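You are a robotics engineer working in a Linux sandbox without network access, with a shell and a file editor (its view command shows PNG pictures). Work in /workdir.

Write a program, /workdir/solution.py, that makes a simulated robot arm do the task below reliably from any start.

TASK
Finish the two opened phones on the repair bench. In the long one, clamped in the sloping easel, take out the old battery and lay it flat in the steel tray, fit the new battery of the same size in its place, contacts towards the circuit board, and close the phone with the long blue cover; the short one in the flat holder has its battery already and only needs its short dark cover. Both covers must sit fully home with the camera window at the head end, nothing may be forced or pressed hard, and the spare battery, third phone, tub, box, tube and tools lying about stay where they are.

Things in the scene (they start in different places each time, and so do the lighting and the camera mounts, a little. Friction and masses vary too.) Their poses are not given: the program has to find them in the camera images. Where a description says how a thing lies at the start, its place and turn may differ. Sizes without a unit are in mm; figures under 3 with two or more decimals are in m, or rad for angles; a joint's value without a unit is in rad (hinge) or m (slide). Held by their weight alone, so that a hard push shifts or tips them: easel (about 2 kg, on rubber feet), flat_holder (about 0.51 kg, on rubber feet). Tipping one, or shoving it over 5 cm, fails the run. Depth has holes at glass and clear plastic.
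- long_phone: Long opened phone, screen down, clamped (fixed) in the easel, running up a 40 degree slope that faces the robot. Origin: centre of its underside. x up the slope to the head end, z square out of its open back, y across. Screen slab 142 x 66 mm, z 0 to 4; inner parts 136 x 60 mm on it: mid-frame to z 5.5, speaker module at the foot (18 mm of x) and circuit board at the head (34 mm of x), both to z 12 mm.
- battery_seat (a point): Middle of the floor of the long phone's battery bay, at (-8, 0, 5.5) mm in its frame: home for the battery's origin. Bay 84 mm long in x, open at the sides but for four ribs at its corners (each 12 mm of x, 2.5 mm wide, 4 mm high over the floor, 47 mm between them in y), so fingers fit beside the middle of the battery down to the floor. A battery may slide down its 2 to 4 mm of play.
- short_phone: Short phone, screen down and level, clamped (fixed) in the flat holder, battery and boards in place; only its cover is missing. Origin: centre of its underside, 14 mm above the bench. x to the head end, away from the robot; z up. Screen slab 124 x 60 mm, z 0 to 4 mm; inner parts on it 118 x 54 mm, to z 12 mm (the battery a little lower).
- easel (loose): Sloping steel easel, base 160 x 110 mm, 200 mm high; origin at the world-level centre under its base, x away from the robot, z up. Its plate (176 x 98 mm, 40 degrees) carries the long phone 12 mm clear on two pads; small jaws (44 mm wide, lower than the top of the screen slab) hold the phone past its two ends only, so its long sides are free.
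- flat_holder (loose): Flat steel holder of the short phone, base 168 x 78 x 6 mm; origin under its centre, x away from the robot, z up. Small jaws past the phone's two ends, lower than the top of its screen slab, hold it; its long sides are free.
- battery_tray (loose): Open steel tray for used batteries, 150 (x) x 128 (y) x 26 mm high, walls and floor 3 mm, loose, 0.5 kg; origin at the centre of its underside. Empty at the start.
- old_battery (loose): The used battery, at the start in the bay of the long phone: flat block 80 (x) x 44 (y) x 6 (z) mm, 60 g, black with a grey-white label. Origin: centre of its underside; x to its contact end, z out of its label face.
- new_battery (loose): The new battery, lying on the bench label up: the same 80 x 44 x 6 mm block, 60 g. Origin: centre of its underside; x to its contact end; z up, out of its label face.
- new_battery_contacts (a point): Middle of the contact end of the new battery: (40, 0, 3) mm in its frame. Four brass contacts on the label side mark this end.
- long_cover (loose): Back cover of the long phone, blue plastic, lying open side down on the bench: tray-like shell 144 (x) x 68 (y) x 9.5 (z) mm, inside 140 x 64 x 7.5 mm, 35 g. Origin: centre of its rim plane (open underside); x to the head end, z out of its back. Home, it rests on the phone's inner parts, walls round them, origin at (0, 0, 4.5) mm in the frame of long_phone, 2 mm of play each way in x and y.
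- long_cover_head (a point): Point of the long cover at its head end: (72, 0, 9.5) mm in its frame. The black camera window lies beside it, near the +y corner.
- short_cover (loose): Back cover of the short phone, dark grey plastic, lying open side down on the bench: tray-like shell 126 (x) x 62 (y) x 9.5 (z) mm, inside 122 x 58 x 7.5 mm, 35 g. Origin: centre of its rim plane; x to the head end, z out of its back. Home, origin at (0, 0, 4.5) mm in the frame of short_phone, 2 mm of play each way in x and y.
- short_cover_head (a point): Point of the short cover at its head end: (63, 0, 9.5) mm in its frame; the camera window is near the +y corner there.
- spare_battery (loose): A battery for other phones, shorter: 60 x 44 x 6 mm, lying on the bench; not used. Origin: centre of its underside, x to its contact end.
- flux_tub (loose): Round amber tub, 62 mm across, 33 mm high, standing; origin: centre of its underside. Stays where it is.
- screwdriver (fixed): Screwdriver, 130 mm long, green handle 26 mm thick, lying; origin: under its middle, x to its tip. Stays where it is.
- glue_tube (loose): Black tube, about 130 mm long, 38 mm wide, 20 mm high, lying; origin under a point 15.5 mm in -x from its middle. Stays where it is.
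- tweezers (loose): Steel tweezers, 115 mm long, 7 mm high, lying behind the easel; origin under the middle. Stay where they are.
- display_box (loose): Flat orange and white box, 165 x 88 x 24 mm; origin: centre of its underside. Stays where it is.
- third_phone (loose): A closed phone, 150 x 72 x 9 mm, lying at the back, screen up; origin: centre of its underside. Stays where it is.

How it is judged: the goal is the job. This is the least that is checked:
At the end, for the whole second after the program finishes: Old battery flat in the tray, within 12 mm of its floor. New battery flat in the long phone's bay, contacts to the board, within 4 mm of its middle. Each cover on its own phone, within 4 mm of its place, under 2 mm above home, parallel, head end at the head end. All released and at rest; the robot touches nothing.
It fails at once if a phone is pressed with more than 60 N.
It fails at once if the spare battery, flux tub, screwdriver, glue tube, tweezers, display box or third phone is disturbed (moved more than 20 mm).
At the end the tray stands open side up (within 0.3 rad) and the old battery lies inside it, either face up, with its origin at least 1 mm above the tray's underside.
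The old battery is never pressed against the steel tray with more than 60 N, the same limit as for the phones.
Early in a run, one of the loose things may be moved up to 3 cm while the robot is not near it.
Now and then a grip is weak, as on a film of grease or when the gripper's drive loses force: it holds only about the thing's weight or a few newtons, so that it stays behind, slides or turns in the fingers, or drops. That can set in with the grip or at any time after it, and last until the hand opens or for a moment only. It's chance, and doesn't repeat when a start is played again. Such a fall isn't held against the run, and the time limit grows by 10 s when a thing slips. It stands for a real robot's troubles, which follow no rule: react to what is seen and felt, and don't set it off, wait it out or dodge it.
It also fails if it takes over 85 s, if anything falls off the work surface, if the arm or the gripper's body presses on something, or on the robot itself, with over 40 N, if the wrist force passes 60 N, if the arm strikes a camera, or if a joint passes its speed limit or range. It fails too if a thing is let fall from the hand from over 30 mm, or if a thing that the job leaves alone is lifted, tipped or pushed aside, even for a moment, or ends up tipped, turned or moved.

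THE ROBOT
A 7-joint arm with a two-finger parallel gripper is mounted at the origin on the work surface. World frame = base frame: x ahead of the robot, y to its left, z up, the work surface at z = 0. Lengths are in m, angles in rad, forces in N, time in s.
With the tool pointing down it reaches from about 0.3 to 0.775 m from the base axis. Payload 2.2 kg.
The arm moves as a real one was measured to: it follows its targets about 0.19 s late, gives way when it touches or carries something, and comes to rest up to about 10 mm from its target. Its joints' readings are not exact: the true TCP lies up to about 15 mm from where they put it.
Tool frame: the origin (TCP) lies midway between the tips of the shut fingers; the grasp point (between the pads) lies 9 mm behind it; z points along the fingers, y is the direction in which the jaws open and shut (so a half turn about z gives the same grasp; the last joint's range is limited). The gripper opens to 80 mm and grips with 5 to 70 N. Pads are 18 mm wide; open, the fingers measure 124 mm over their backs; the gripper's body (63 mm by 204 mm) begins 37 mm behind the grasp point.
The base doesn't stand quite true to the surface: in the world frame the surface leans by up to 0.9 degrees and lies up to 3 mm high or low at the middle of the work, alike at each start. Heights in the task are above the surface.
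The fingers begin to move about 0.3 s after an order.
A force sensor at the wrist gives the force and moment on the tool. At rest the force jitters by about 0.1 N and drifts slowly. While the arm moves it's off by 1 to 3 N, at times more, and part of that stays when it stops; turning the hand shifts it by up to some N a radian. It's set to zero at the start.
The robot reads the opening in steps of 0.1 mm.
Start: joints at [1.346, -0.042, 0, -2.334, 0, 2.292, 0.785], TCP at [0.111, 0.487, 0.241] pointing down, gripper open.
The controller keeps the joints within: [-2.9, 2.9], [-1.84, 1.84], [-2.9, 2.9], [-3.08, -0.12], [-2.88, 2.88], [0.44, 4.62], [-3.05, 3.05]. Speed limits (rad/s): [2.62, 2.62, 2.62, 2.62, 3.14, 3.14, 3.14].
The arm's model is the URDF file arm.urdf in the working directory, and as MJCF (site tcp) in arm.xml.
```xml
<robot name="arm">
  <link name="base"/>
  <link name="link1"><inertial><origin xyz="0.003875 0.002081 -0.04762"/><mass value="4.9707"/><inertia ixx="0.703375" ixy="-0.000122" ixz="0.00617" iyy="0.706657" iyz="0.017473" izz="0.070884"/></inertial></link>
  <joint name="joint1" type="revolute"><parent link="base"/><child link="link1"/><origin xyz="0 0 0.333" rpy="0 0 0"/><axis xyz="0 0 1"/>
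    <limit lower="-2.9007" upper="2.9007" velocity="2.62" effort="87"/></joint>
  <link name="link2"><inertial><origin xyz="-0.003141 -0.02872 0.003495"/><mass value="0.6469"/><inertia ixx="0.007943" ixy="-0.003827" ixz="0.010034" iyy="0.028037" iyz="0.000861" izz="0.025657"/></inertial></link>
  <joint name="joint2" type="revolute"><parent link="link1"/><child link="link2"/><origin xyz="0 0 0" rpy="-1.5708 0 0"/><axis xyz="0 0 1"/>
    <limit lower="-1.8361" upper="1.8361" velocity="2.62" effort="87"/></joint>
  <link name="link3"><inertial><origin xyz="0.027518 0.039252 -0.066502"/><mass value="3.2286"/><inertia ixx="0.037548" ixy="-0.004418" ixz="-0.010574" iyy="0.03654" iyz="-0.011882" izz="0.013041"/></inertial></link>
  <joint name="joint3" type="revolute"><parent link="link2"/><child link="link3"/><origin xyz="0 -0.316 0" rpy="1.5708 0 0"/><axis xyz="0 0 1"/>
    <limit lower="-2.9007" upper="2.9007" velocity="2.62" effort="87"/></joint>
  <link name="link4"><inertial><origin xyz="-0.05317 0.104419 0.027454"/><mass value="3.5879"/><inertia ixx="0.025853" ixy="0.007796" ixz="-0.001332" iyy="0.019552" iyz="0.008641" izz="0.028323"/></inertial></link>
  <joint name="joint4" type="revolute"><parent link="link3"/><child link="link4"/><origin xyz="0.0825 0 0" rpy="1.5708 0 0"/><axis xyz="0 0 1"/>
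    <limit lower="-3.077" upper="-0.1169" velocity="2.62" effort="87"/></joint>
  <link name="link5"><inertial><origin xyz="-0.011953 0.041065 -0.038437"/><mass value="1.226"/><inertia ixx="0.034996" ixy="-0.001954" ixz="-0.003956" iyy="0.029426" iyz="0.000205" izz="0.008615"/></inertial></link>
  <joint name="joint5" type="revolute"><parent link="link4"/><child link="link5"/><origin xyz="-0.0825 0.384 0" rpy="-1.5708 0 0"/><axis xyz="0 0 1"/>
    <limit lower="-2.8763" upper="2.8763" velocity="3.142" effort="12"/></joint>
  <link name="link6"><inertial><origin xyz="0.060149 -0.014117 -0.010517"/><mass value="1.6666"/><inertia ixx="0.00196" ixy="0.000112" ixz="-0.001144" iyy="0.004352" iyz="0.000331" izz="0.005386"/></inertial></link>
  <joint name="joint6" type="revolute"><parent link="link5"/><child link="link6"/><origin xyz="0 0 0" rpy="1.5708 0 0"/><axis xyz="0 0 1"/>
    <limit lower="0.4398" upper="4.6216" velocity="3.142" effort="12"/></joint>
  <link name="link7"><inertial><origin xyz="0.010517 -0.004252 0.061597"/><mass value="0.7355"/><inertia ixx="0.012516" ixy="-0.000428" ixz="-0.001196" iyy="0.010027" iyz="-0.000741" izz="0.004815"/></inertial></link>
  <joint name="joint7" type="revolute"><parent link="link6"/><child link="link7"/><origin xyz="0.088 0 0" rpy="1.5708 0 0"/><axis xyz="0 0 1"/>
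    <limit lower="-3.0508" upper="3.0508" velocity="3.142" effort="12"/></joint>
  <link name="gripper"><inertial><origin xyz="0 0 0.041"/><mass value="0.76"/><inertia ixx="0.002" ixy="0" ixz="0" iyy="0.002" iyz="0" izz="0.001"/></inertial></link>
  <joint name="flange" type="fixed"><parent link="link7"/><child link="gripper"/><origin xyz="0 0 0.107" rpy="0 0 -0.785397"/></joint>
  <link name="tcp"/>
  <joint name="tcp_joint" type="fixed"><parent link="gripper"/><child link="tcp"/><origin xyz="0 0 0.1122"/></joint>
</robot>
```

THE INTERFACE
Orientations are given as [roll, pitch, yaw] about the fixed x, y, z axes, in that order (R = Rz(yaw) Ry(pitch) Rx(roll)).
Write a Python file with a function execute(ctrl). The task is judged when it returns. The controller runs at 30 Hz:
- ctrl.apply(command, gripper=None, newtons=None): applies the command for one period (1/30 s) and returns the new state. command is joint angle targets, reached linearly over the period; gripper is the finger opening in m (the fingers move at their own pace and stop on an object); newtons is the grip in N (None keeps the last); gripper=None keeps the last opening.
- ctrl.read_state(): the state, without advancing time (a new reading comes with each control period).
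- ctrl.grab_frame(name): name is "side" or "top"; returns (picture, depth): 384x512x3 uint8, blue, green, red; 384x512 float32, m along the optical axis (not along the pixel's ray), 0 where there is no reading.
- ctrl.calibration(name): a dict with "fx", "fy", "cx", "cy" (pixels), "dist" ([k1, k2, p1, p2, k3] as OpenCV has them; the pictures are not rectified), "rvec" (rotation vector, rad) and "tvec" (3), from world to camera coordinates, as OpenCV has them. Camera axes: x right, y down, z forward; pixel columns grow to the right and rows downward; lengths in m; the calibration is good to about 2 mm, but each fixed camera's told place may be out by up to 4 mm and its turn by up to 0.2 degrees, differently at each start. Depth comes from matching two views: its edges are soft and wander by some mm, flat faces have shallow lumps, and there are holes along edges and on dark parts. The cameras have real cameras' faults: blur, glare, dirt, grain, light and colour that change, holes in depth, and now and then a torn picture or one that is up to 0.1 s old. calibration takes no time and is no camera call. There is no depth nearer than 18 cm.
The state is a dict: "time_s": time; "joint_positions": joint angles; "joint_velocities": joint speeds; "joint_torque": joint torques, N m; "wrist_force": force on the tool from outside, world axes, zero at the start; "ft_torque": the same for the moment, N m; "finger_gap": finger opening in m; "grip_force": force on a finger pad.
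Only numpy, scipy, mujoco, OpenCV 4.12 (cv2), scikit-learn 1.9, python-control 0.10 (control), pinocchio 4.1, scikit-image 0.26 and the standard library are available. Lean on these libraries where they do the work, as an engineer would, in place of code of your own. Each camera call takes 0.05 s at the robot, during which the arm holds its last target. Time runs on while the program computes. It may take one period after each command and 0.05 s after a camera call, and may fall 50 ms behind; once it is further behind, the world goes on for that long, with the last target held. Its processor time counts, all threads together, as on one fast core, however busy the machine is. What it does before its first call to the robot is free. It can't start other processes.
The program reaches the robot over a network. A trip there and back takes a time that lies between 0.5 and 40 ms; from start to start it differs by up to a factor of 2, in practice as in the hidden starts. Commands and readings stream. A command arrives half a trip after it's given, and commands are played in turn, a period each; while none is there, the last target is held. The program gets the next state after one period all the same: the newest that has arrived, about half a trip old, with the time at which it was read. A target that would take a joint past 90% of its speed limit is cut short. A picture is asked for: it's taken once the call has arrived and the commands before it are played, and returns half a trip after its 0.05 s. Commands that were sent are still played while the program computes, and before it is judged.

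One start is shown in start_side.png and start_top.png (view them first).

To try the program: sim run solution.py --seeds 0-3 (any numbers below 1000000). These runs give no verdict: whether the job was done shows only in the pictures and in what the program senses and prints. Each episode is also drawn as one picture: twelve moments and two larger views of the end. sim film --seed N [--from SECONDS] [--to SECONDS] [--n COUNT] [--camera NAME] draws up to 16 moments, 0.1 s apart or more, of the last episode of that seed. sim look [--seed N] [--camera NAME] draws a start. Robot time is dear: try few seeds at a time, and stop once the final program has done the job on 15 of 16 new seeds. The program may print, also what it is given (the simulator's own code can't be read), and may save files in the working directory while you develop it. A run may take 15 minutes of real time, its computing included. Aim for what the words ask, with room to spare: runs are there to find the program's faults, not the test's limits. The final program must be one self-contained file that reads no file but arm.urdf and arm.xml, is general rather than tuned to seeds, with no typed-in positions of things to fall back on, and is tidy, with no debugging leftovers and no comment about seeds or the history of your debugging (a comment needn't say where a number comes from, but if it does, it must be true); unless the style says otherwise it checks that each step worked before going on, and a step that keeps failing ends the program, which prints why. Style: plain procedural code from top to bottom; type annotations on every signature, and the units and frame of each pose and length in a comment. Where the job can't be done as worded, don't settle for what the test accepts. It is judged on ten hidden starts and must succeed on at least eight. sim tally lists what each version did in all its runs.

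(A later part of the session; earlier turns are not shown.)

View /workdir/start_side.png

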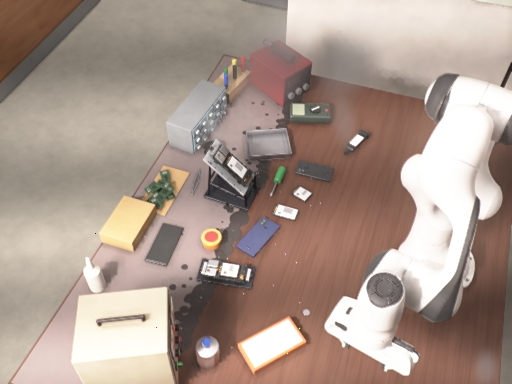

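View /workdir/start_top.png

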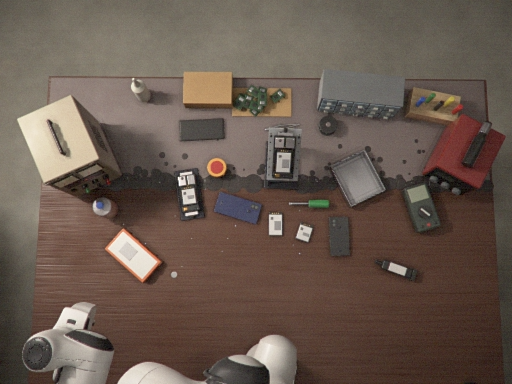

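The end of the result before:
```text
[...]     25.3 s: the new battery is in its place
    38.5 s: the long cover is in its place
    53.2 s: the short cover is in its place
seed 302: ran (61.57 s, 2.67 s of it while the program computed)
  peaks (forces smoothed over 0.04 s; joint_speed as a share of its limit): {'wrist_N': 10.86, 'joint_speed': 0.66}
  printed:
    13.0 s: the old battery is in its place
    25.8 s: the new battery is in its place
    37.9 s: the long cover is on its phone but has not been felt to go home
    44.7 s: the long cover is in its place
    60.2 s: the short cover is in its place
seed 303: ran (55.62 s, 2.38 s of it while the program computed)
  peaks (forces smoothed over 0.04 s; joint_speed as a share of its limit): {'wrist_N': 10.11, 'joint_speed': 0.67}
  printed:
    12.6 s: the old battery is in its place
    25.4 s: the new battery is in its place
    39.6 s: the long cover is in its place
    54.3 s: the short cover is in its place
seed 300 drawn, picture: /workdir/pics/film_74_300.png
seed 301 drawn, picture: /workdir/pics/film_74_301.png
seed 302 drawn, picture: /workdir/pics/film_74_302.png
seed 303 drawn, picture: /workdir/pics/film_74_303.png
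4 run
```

```bash
cd /workdir; sim run solution.py --seeds 304-307 | grep -v drawn; cat > dev/ends.py <<'E'
import cv2,glob,sys,numpy as np,os
rows=[]
for s in sys.argv[1:]:
    I=cv2.imread(max(glob.glob(f'/workdir/pics/film_*_{s}.png'),key=os.path.getmtime))
    first=cv2.resize(I[0:225,0:300],(600,450),interpolation=cv2.INTER_CUBIC)
    r=np.hstack([cv2.resize(I[790:1020,110:510],None,fx=2,fy=2,interpolation=cv2.INTER_CUBIC),cv2.resize(I[740:1110,740:1080],(422,460),interpolation=cv2.INTER_CUBIC),cv2.resize(first[65:435,140:480],(422,460))])
    cv2.putText(r,s,(5,22),0,.8,(0,255,255),2); rows.append(r)
cv2.imwrite('/tmp/ends_%s.png'%sys.argv[1],np.vstack(rows))
E
python3 dev/ends.py 300 301 302 303; python3 dev/ends.py 304 305 306 307
```

View /tmp/ends_300.png

View /tmp/ends_304.png

```text
seed 304: ran (63.26 s, 2.64 s of it while the program computed)
  peaks (forces smoothed over 0.04 s; joint_speed as a share of its limit): {'wrist_N': 8.52, 'joint_speed': 0.66}
  printed:
    12.8 s: the old battery is in its place
    17.6 s: the new battery had to be slid clear of its neighbours
    32.9 s: the new battery is in its place
    45.7 s: the long cover is in its place
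    61.9 s: the short cover is in its place
seed 305: ran (67.41 s, 2.98 s of it while the program computed)
  peaks (forces smoothed over 0.04 s; joint_speed as a share of its limit): {'wrist_N': 8.52, 'joint_speed': 0.66}
  printed:
    6.0 s: the old battery slipped out of the fingers
    17.5 s: the old battery is in its place
    21.5 s: the new battery had to be slid clear of its neighbours
    37.9 s: the new battery is in its place
    51.1 s: the long cover is in its place
    66.0 s: the short cover is in its place
seed 306: ran (60.69 s, 2.38 s of it while the program computed)
  peaks (forces smoothed over 0.04 s; joint_speed as a share of its limit): {'wrist_N': 9.83, 'joint_speed': 0.7}
  printed:
    12.6 s: the old battery is in its place
    25.4 s: the new battery is in its place
    38.5 s: the long cover is in its place
    52.0 s: the short cover is on its phone but has not been felt to go home
    59.4 s: the short cover is in its place
seed 307: ran (70.74 s, 2.62 s of it while the program computed)
  peaks (forces smoothed over 0.04 s; joint_speed as a share of its limit): {'wrist_N': 10.62, 'joint_speed': 0.69}
  printed:
    12.7 s: the old battery is in its place
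    16.5 s: the new battery had to be slid clear of its neighbours
    31.3 s: the new battery is in its place
    45.3 s: the long cover is in its place
    60.1 s: the short cover is on its phone but has not been felt to go home
    69.4 s: the short cover is in its place
4 run
```

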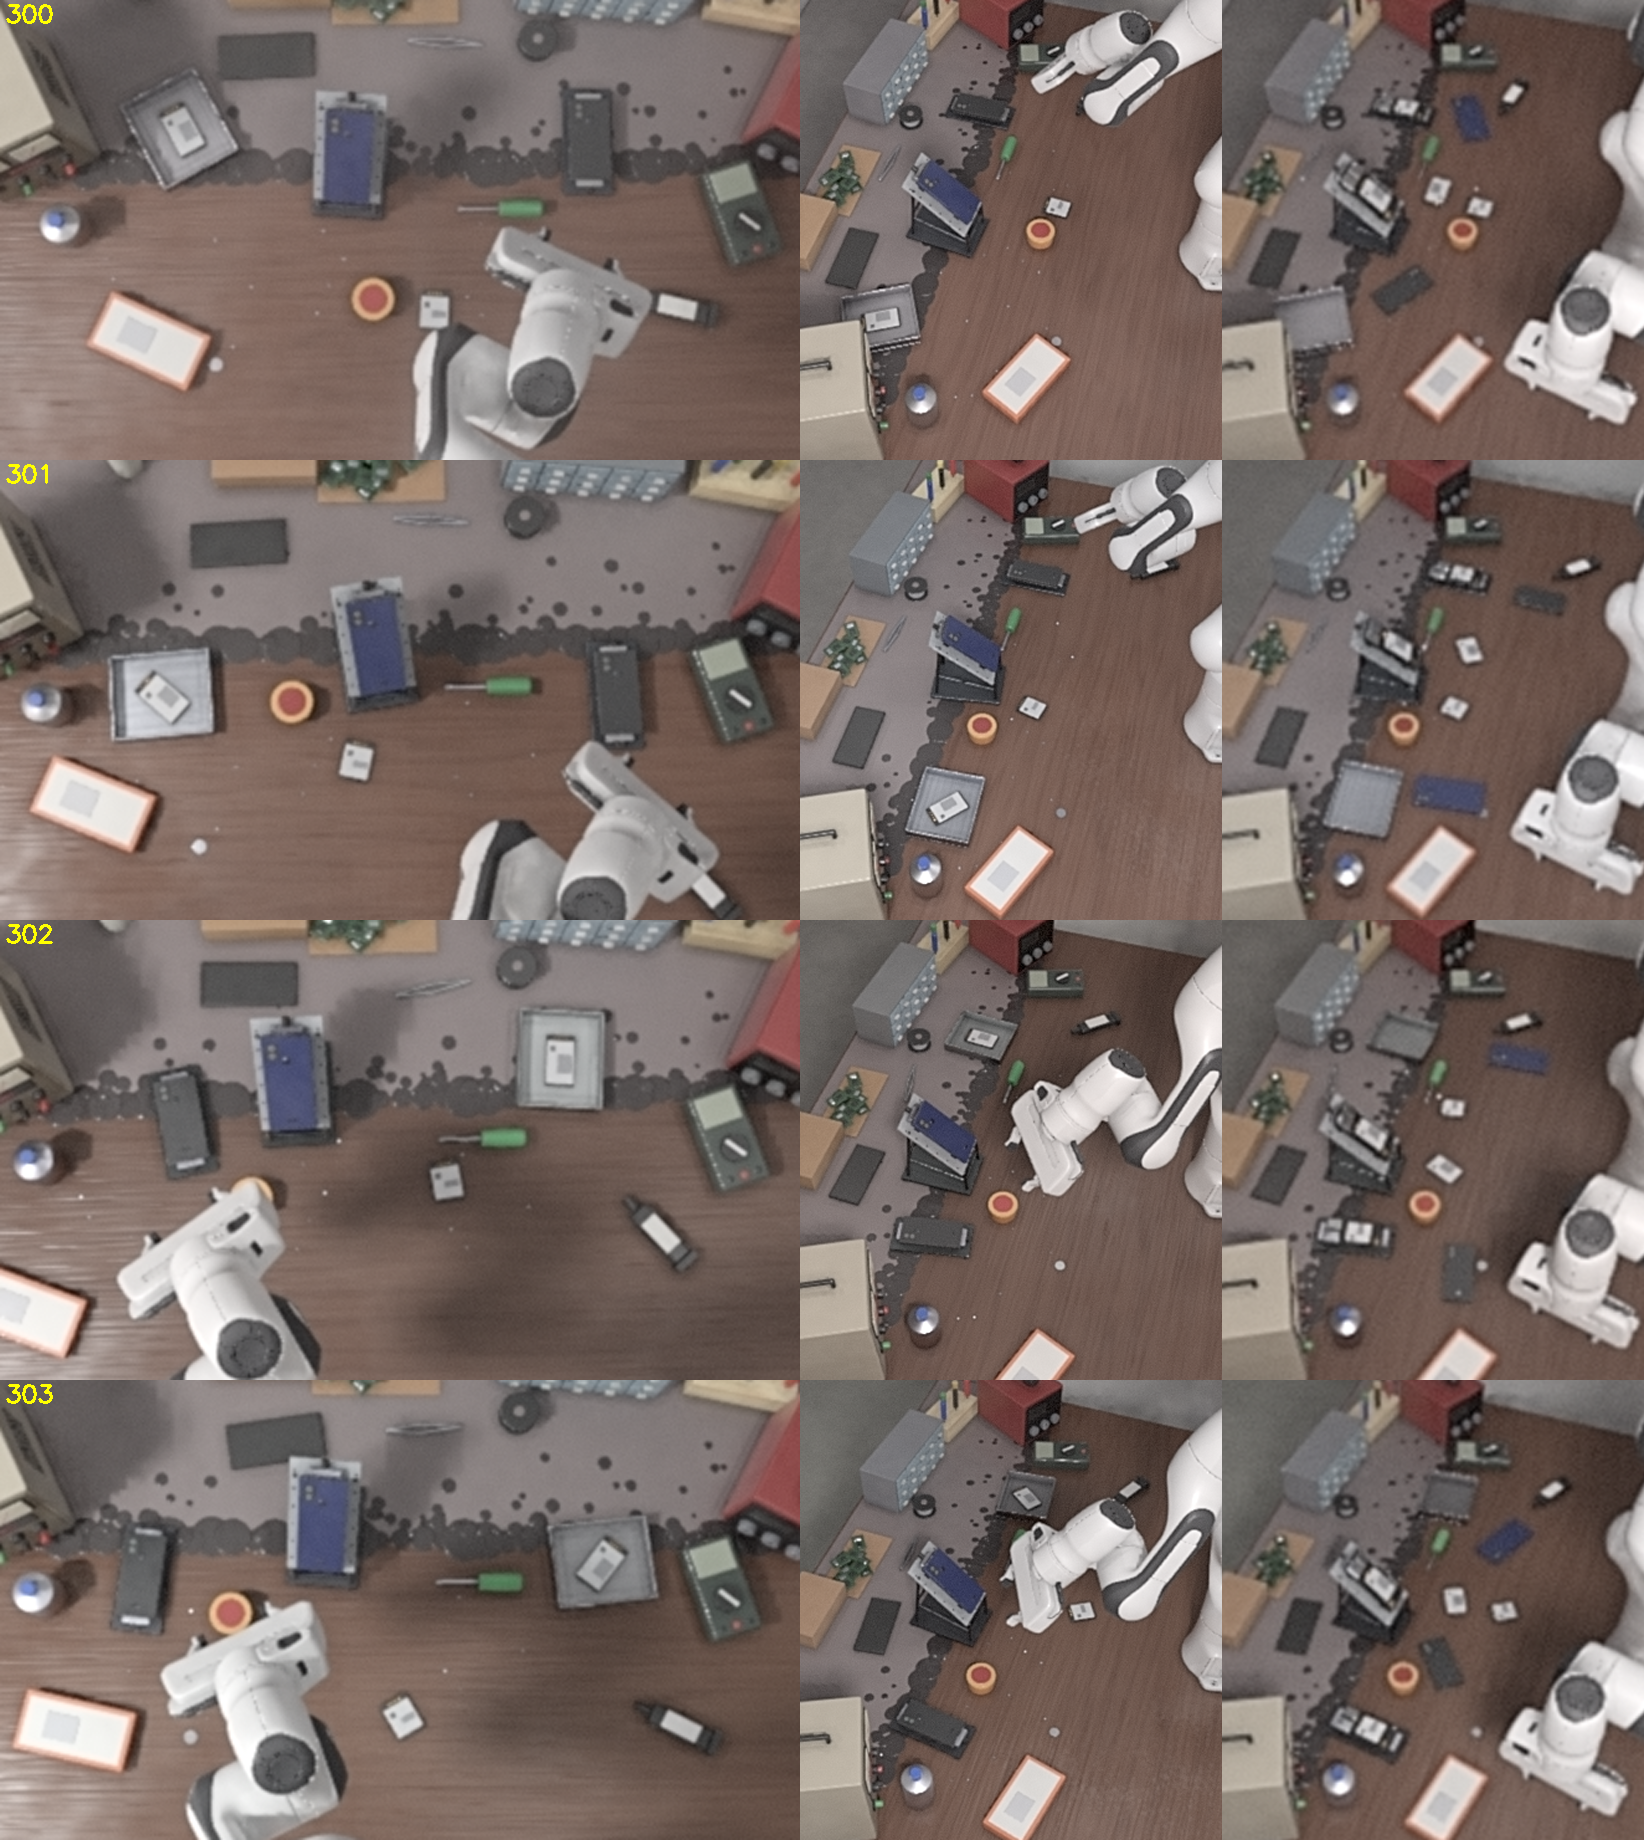

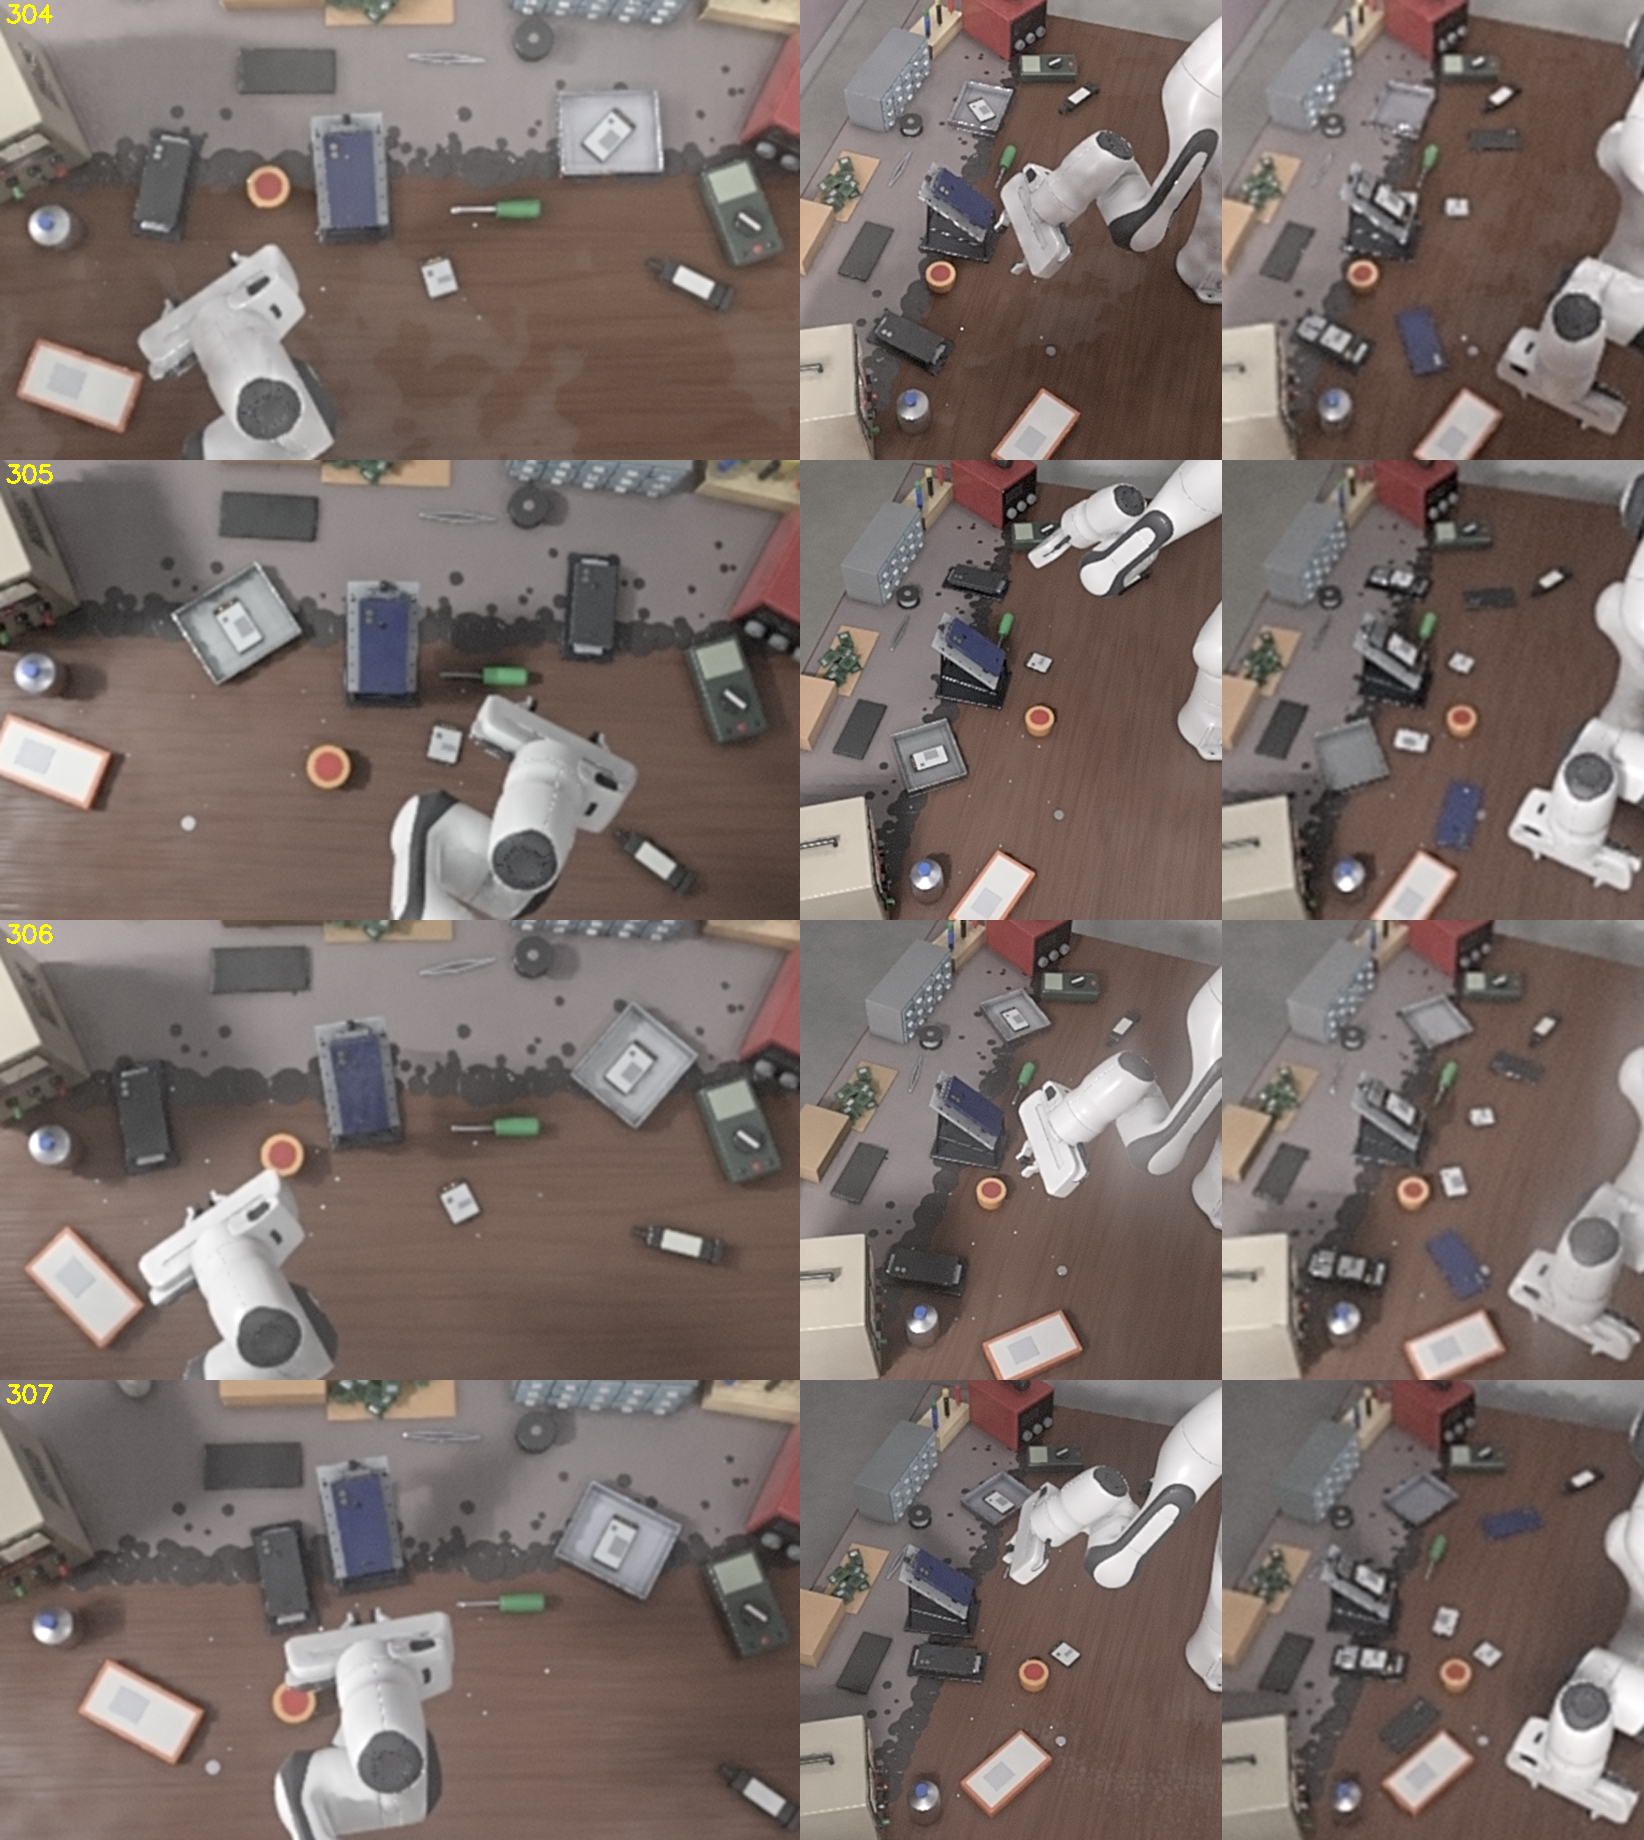

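```bash
cd /workdir; sim run solution.py --seeds 308-311 | grep -v drawn; python3 dev/ends.py 308 309 310 311
```

View /tmp/ends_308.png

```text
seed 308: ran (55.88 s, 2.53 s of it while the program computed)
  peaks (forces smoothed over 0.04 s; joint_speed as a share of its limit): {'wrist_N': 9.41, 'joint_speed': 0.68}
  printed:
    12.6 s: the old battery is in its place
    26.1 s: the new battery is in its place
    39.2 s: the long cover is in its place
    54.6 s: the short cover is in its place
seed 309: ran (70.7 s, 2.88 s of it while the program computed)
  peaks (forces smoothed over 0.04 s; joint_speed as a share of its limit): {'wrist_N': 10.55, 'joint_speed': 0.68}
  printed:
    6.3 s: the old battery slipped out of the fingers
    18.7 s: the old battery is in its place
    22.8 s: the new battery had to be slid clear of its neighbours
    38.0 s: the new battery is in its place
    51.7 s: the long cover is in its place
    69.4 s: the short cover is in its place
seed 310: ran (54.78 s, 2.29 s of it while the program computed)
  peaks (forces smoothed over 0.04 s; joint_speed as a share of its limit): {'wrist_N': 9.55, 'joint_speed': 0.65}
  printed:
    12.6 s: the old battery is in its place
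    26.3 s: the new battery is in its place
    39.4 s: the long cover is in its place
    53.4 s: the short cover is in its place
seed 311: ran (64.12 s, 2.68 s of it while the program computed)
  peaks (forces smoothed over 0.04 s; joint_speed as a share of its limit): {'wrist_N': 11.39, 'joint_speed': 0.68}
  printed:
    12.2 s: the old battery is in its place
    18.3 s: the new battery slipped out of the fingers
    33.8 s: the new battery is in its place
    47.5 s: the long cover is in its place
    62.8 s: the short cover is in its place
4 run
```

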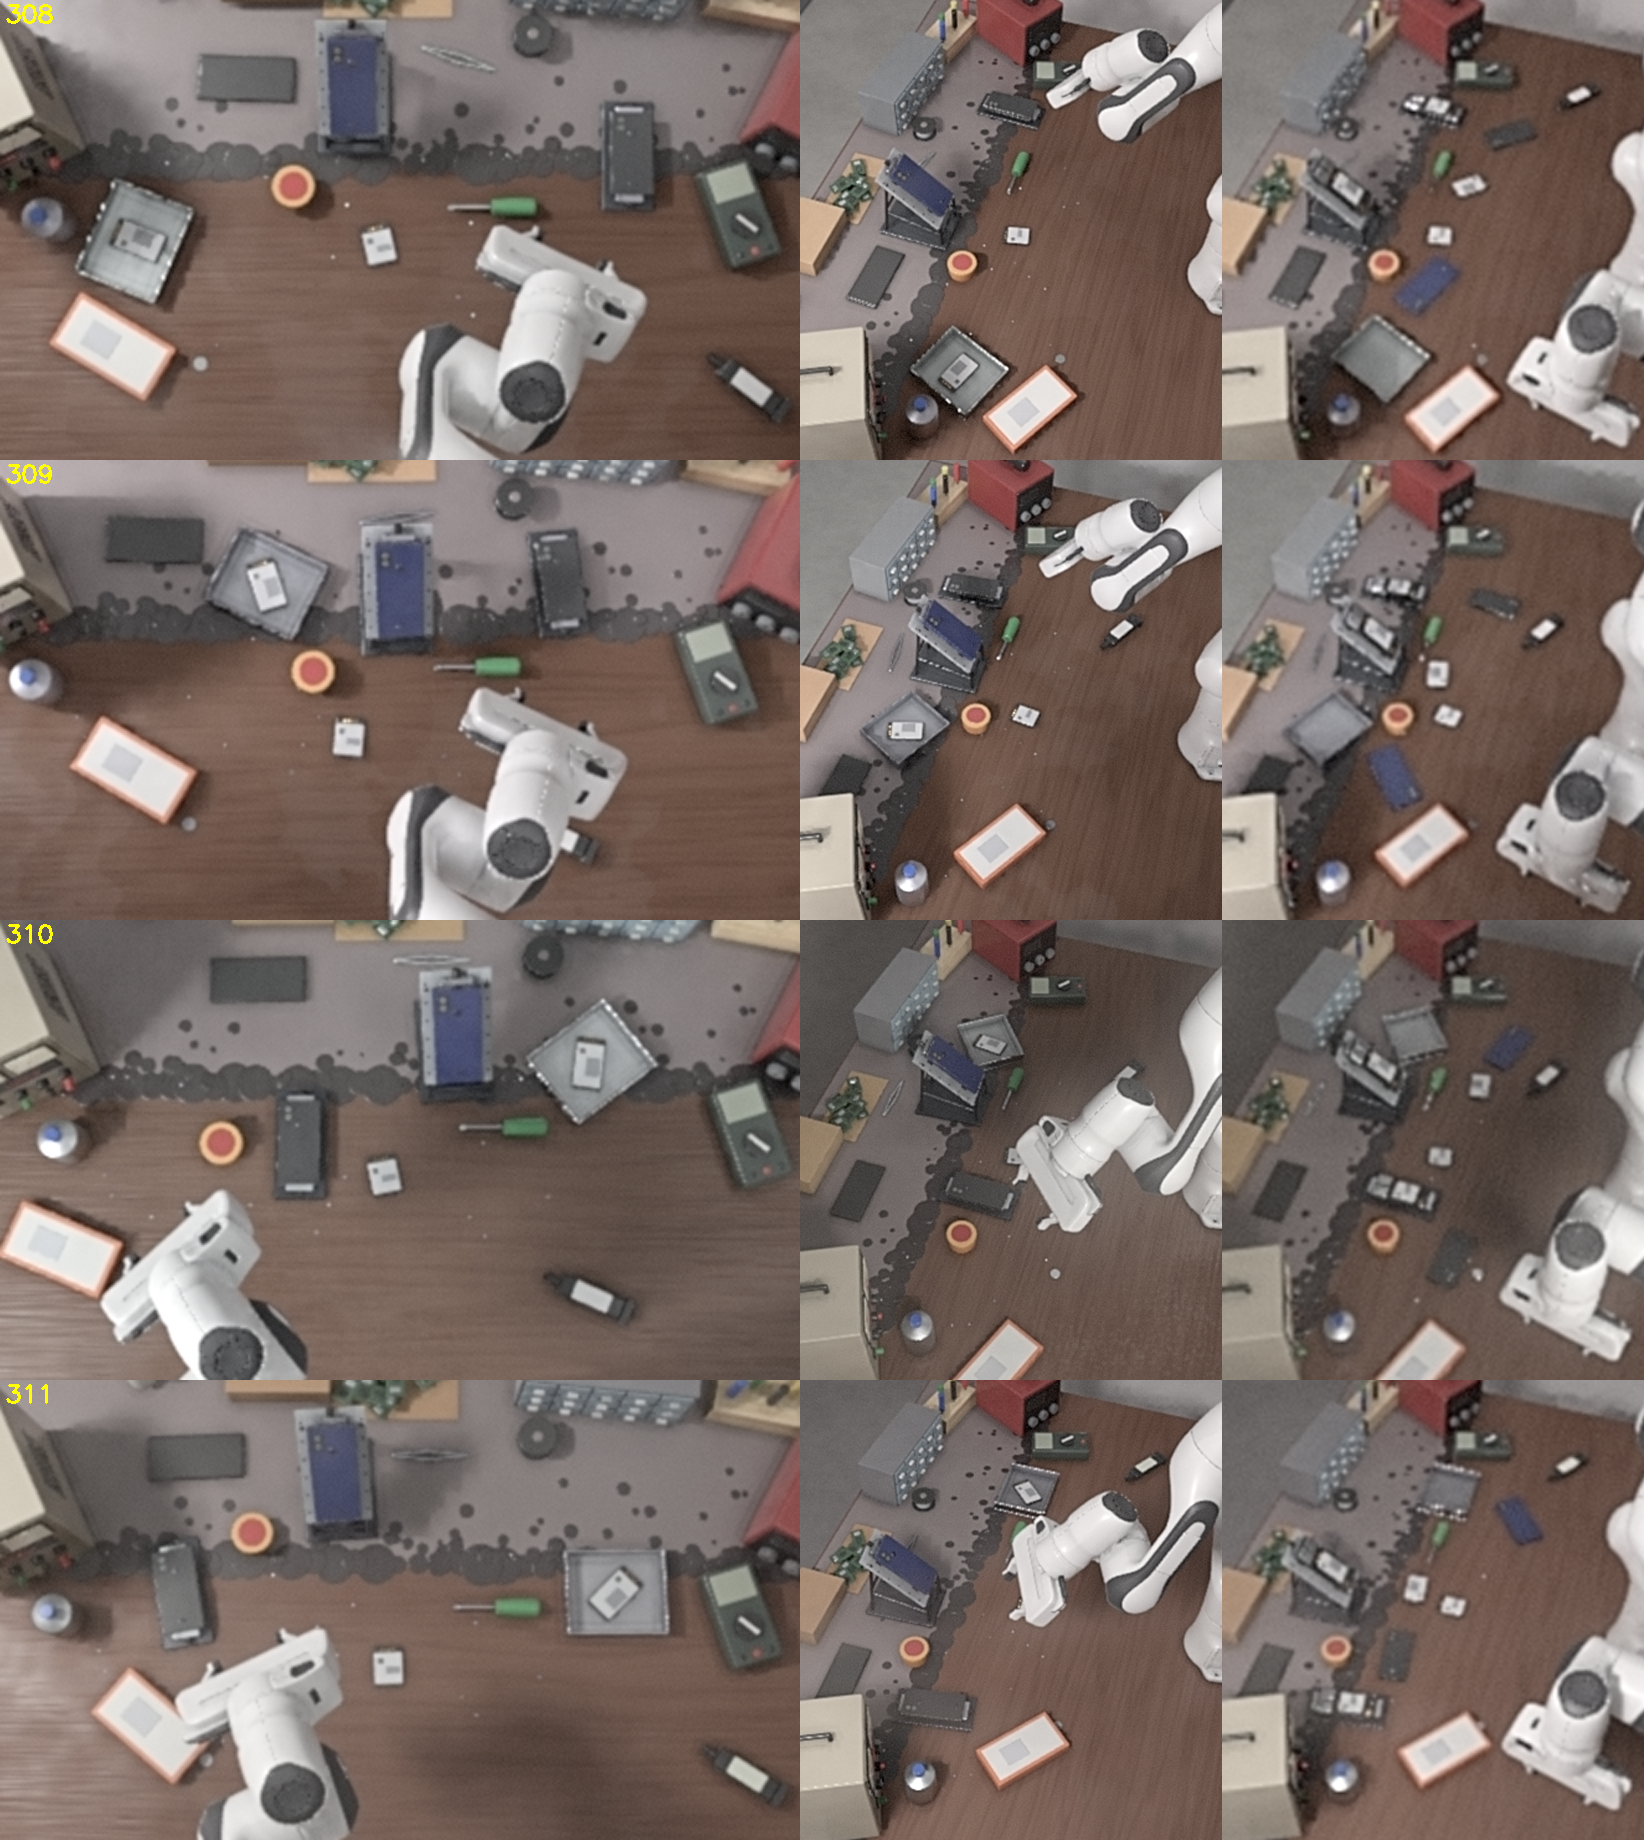

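```bash
cd /workdir; sim run solution.py --seeds 312-315 | grep -v drawn; python3 dev/ends.py 312 313 314 315; md5sum solution.py; sim tally | tail -8
```

View /tmp/ends_312.png

```text
seed 312: ran (57.53 s, 2.34 s of it while the program computed)
  peaks (forces smoothed over 0.04 s; joint_speed as a share of its limit): {'wrist_N': 10.22, 'joint_speed': 0.67}
  printed:
    13.2 s: the old battery is in its place
    27.7 s: the new battery is in its place
    41.2 s: the long cover is in its place
    56.2 s: the short cover is in its place
seed 313: ran (68.95 s, 2.53 s of it while the program computed)
  peaks (forces smoothed over 0.04 s; joint_speed as a share of its limit): {'wrist_N': 8.87, 'joint_speed': 0.66}
  printed:
    12.1 s: the old battery is in its place
    24.6 s: the new battery is in its place
    37.4 s: the long cover is in its place
    43.0 s: the short cover has slipped in the fingers
    51.5 s: the short cover slipped out of the fingers
    67.6 s: the short cover is in its place
seed 314: ran (68.98 s, 3.0 s of it while the program computed)
  peaks (forces smoothed over 0.04 s; joint_speed as a share of its limit): {'wrist_N': 8.98, 'joint_speed': 0.7}
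  printed:
    6.2 s: the old battery slipped out of the fingers
    18.5 s: the old battery is in its place
    22.6 s: the new battery slipped out of the fingers
    37.7 s: the new battery is in its place
    51.0 s: the long cover is in its place
    67.7 s: the short cover is in its place
seed 315: ran (57.81 s, 2.6 s of it while the program computed)
  peaks (forces smoothed over 0.04 s; joint_speed as a share of its limit): {'wrist_N': 9.37, 'joint_speed': 0.61}
  printed:
    13.3 s: the old battery is in its place
    26.6 s: the new battery is in its place
    40.4 s: the long cover is in its place
    56.5 s: the short cover is in its place
4 run
100cf79b9e55fe70f8408c04c88cfd9b  solution.py
version 16, dev/dropper.py: 2 runs, on seeds 101-102; peak wrist force 10 N, highest fall 140 mm, largest shift of a thing to be left alone 0 mm
version 17, dev/dropper.py: 1 runs, on seeds 101; peak wrist force 14 N, highest fall 0 mm, largest shift of a thing to be left alone 0 mm
version 18, dev/dropper.py: 1 runs, on seeds 104; peak wrist force 12 N, highest fall 0 mm, largest shift of a thing to be left alone 0 mm
version 19, dev/dropper.py: 1 runs, on seeds 101; peak wrist force 10 N, highest fall 1 mm, largest shift of a thing to be left alone 0 mm
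version 20, solution.py: 4 runs, on seeds 200-203; peak wrist force 10 N, highest fall 0 mm, largest shift of a thing to be left alone 0 mm
version 21, dev/dbg.py: 2 runs, on seeds 19,201; peak wrist force 13 N, highest fall 4 mm, largest shift of a thing to be left alone 0 mm
version 22, dev/steep.py: 1 runs, on seeds 201; peak wrist force 8 N, highest fall 2 mm, largest shift of a thing to be left alone 0 mm
version 23, solution.py as it stands: 16 runs, on seeds 300-315; peak wrist force 11 N, highest fall 15 mm, largest shift of a thing to be left alone 0 mm
```

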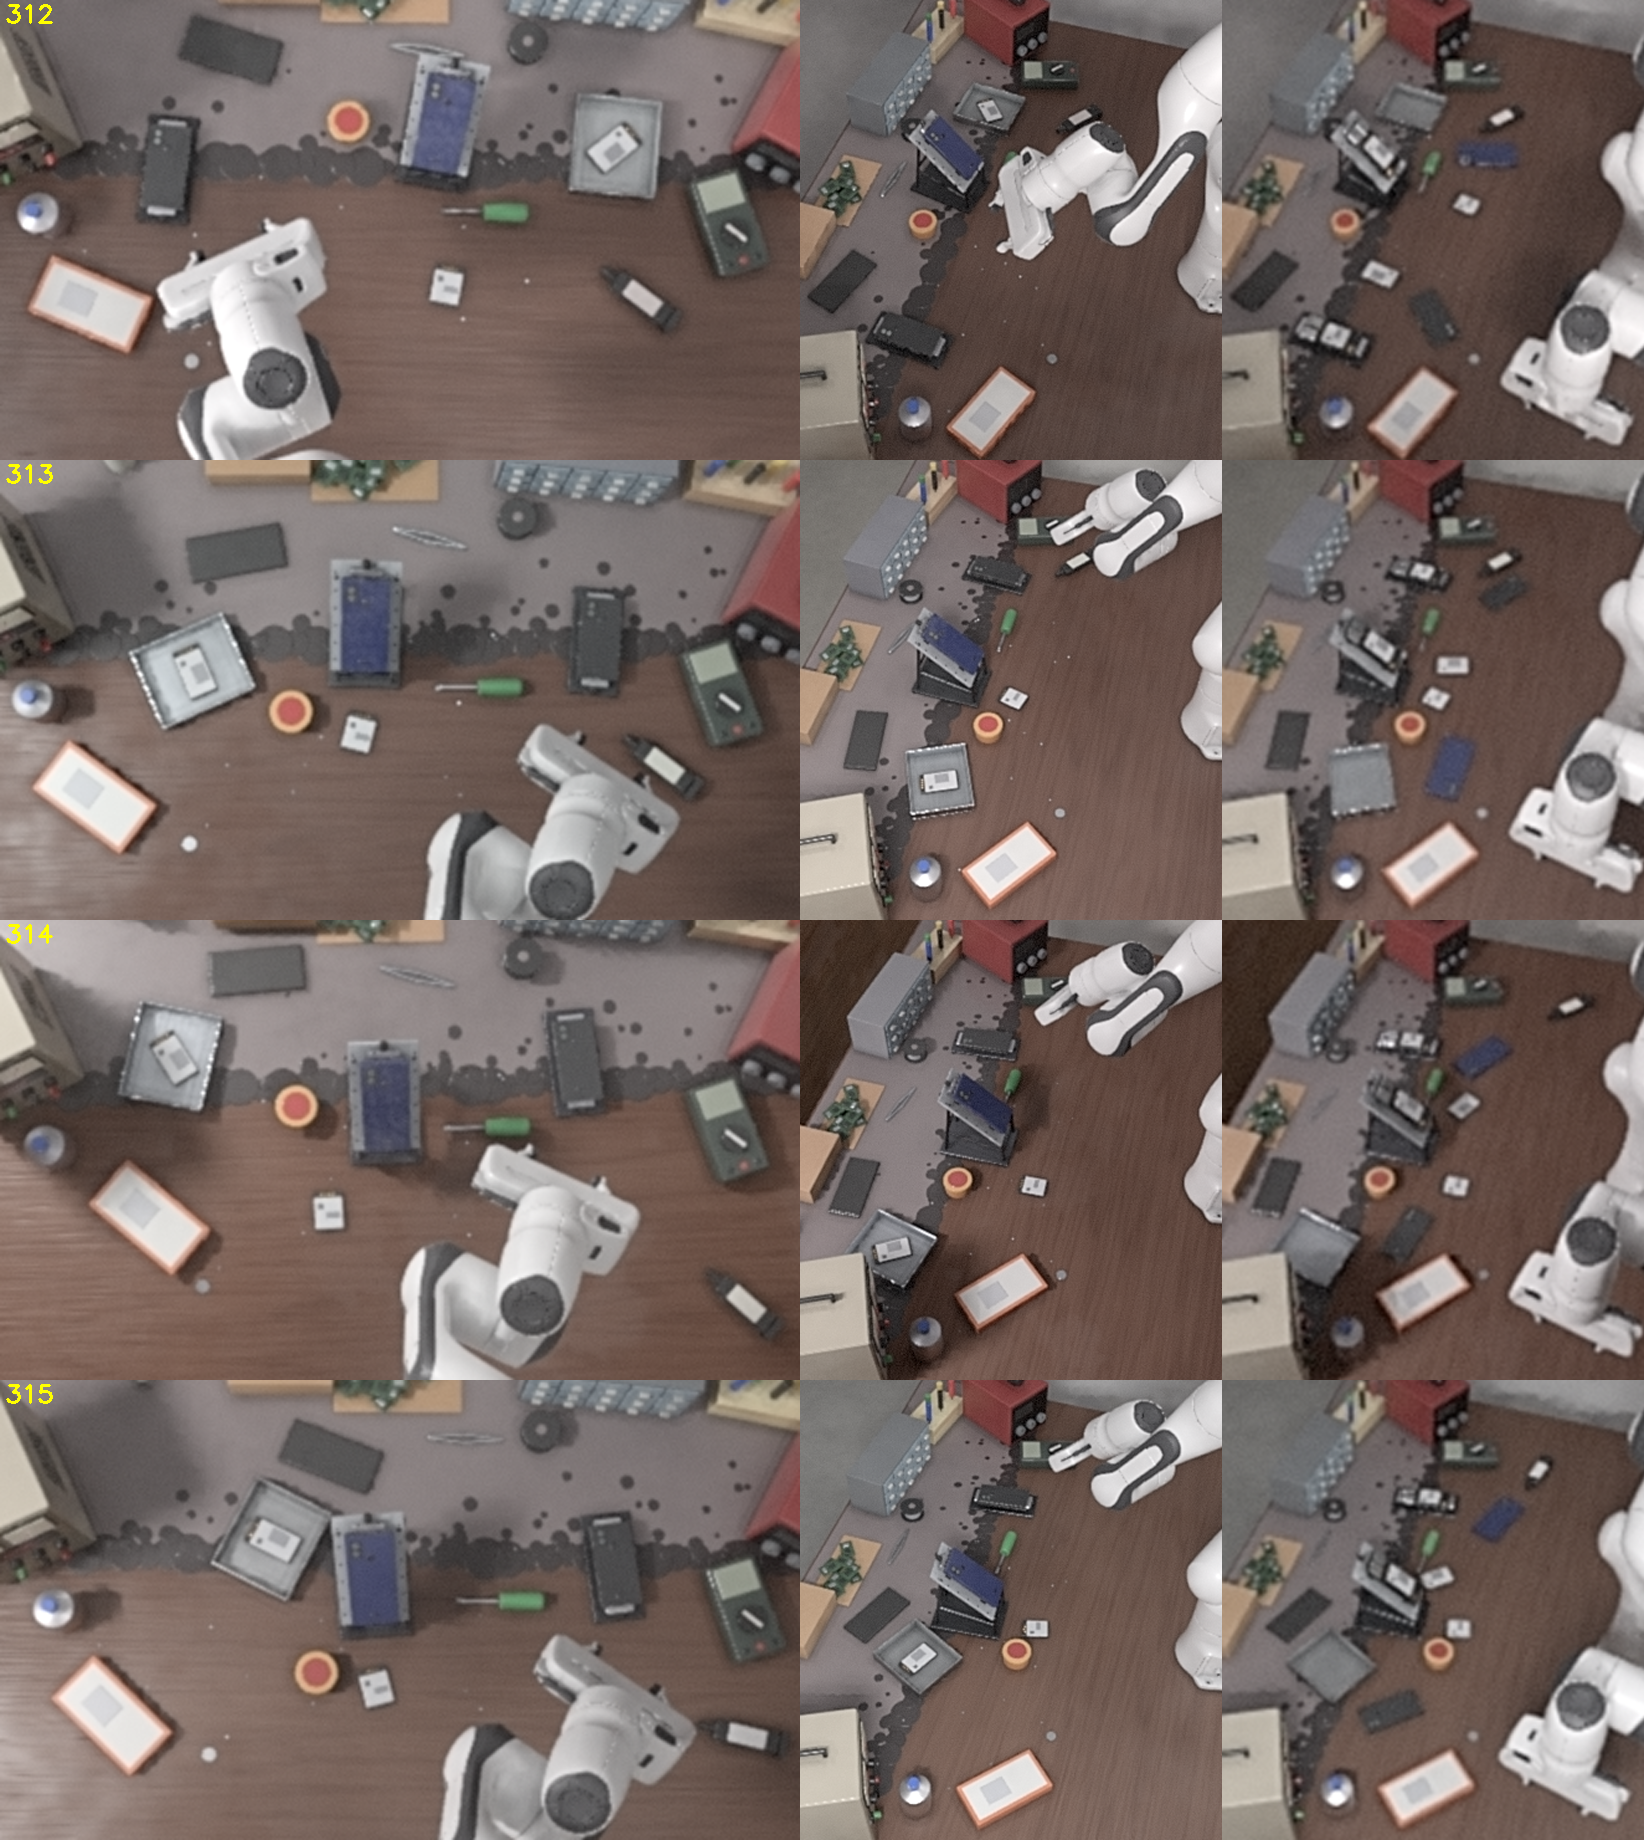

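```bash
cd /workdir; sim tally | cut -c1-190; grep -n -i -E "seed|debug|dbg|open\(|pickle|lambda" solution.py; wc -l solution.py; sed -n 1,12p solution.py
```

```text
versions 1-11: 45 runs
version 12, dev/dbg.py: 1 runs, on seeds 1; peak wrist force 9 N, highest fall 1 mm, largest shift of a thing to be left alone 0 mm
version 13, dev/dbg.py: 4 runs, on seeds 100-103; peak wrist force 10 N, highest fall 0 mm, largest shift of a thing to be left alone 0 mm
version 14, dev/dbg.py: 4 runs, on seeds 104-107; peak wrist force 12 N, highest fall 1 mm, largest shift of a thing to be left alone 0 mm
version 15, dev/dbg.py: 4 runs, on seeds 14,108-110; peak wrist force 12 N, highest fall 0 mm, largest shift of a thing to be left alone 0 mm
version 16, dev/dropper.py: 2 runs, on seeds 101-102; peak wrist force 10 N, highest fall 140 mm, largest shift of a thing to be left alone 0 mm
version 17, dev/dropper.py: 1 runs, on seeds 101; peak wrist force 14 N, highest fall 0 mm, largest shift of a thing to be left alone 0 mm
version 18, dev/dropper.py: 1 runs, on seeds 104; peak wrist force 12 N, highest fall 0 mm, largest shift of a thing to be left alone 0 mm
version 19, dev/dropper.py: 1 runs, on seeds 101; peak wrist force 10 N, highest fall 1 mm, largest shift of a thing to be left alone 0 mm
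version 20, solution.py: 4 runs, on seeds 200-203; peak wrist force 10 N, highest fall 0 mm, largest shift of a thing to be left alone 0 mm
version 21, dev/dbg.py: 2 runs, on seeds 19,201; peak wrist force 13 N, highest fall 4 mm, largest shift of a thing to be left alone 0 mm
version 22, dev/steep.py: 1 runs, on seeds 201; peak wrist force 8 N, highest fall 2 mm, largest shift of a thing to be left alone 0 mm
version 23, solution.py as it stands: 16 runs, on seeds 300-315; peak wrist force 11 N, highest fall 15 mm, largest shift of a thing to be left alone 0 mm
1550 solution.py
"""Finish two opened phones: swap the long one's battery, then close both.

Units are m, rad, N and s unless a comment says mm. A pose is a 4x4 matrix. Poses are in the
bench frame unless a comment says otherwise: the world frame as the top camera sees it, levelled
so that the work surface is z = 0. A twist is [x, y, z, turn about x, y, z].

The cameras find the parts and show where the hand really is; the last millimetres are found by
touch: a part is lowered one corner first, slid until that corner meets both walls, and levelled.
A part that slips, or that the hand has no room to level, is afterwards felt and nudged home.
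"""
from contextlib import suppress
from dataclasses import dataclass, field
```

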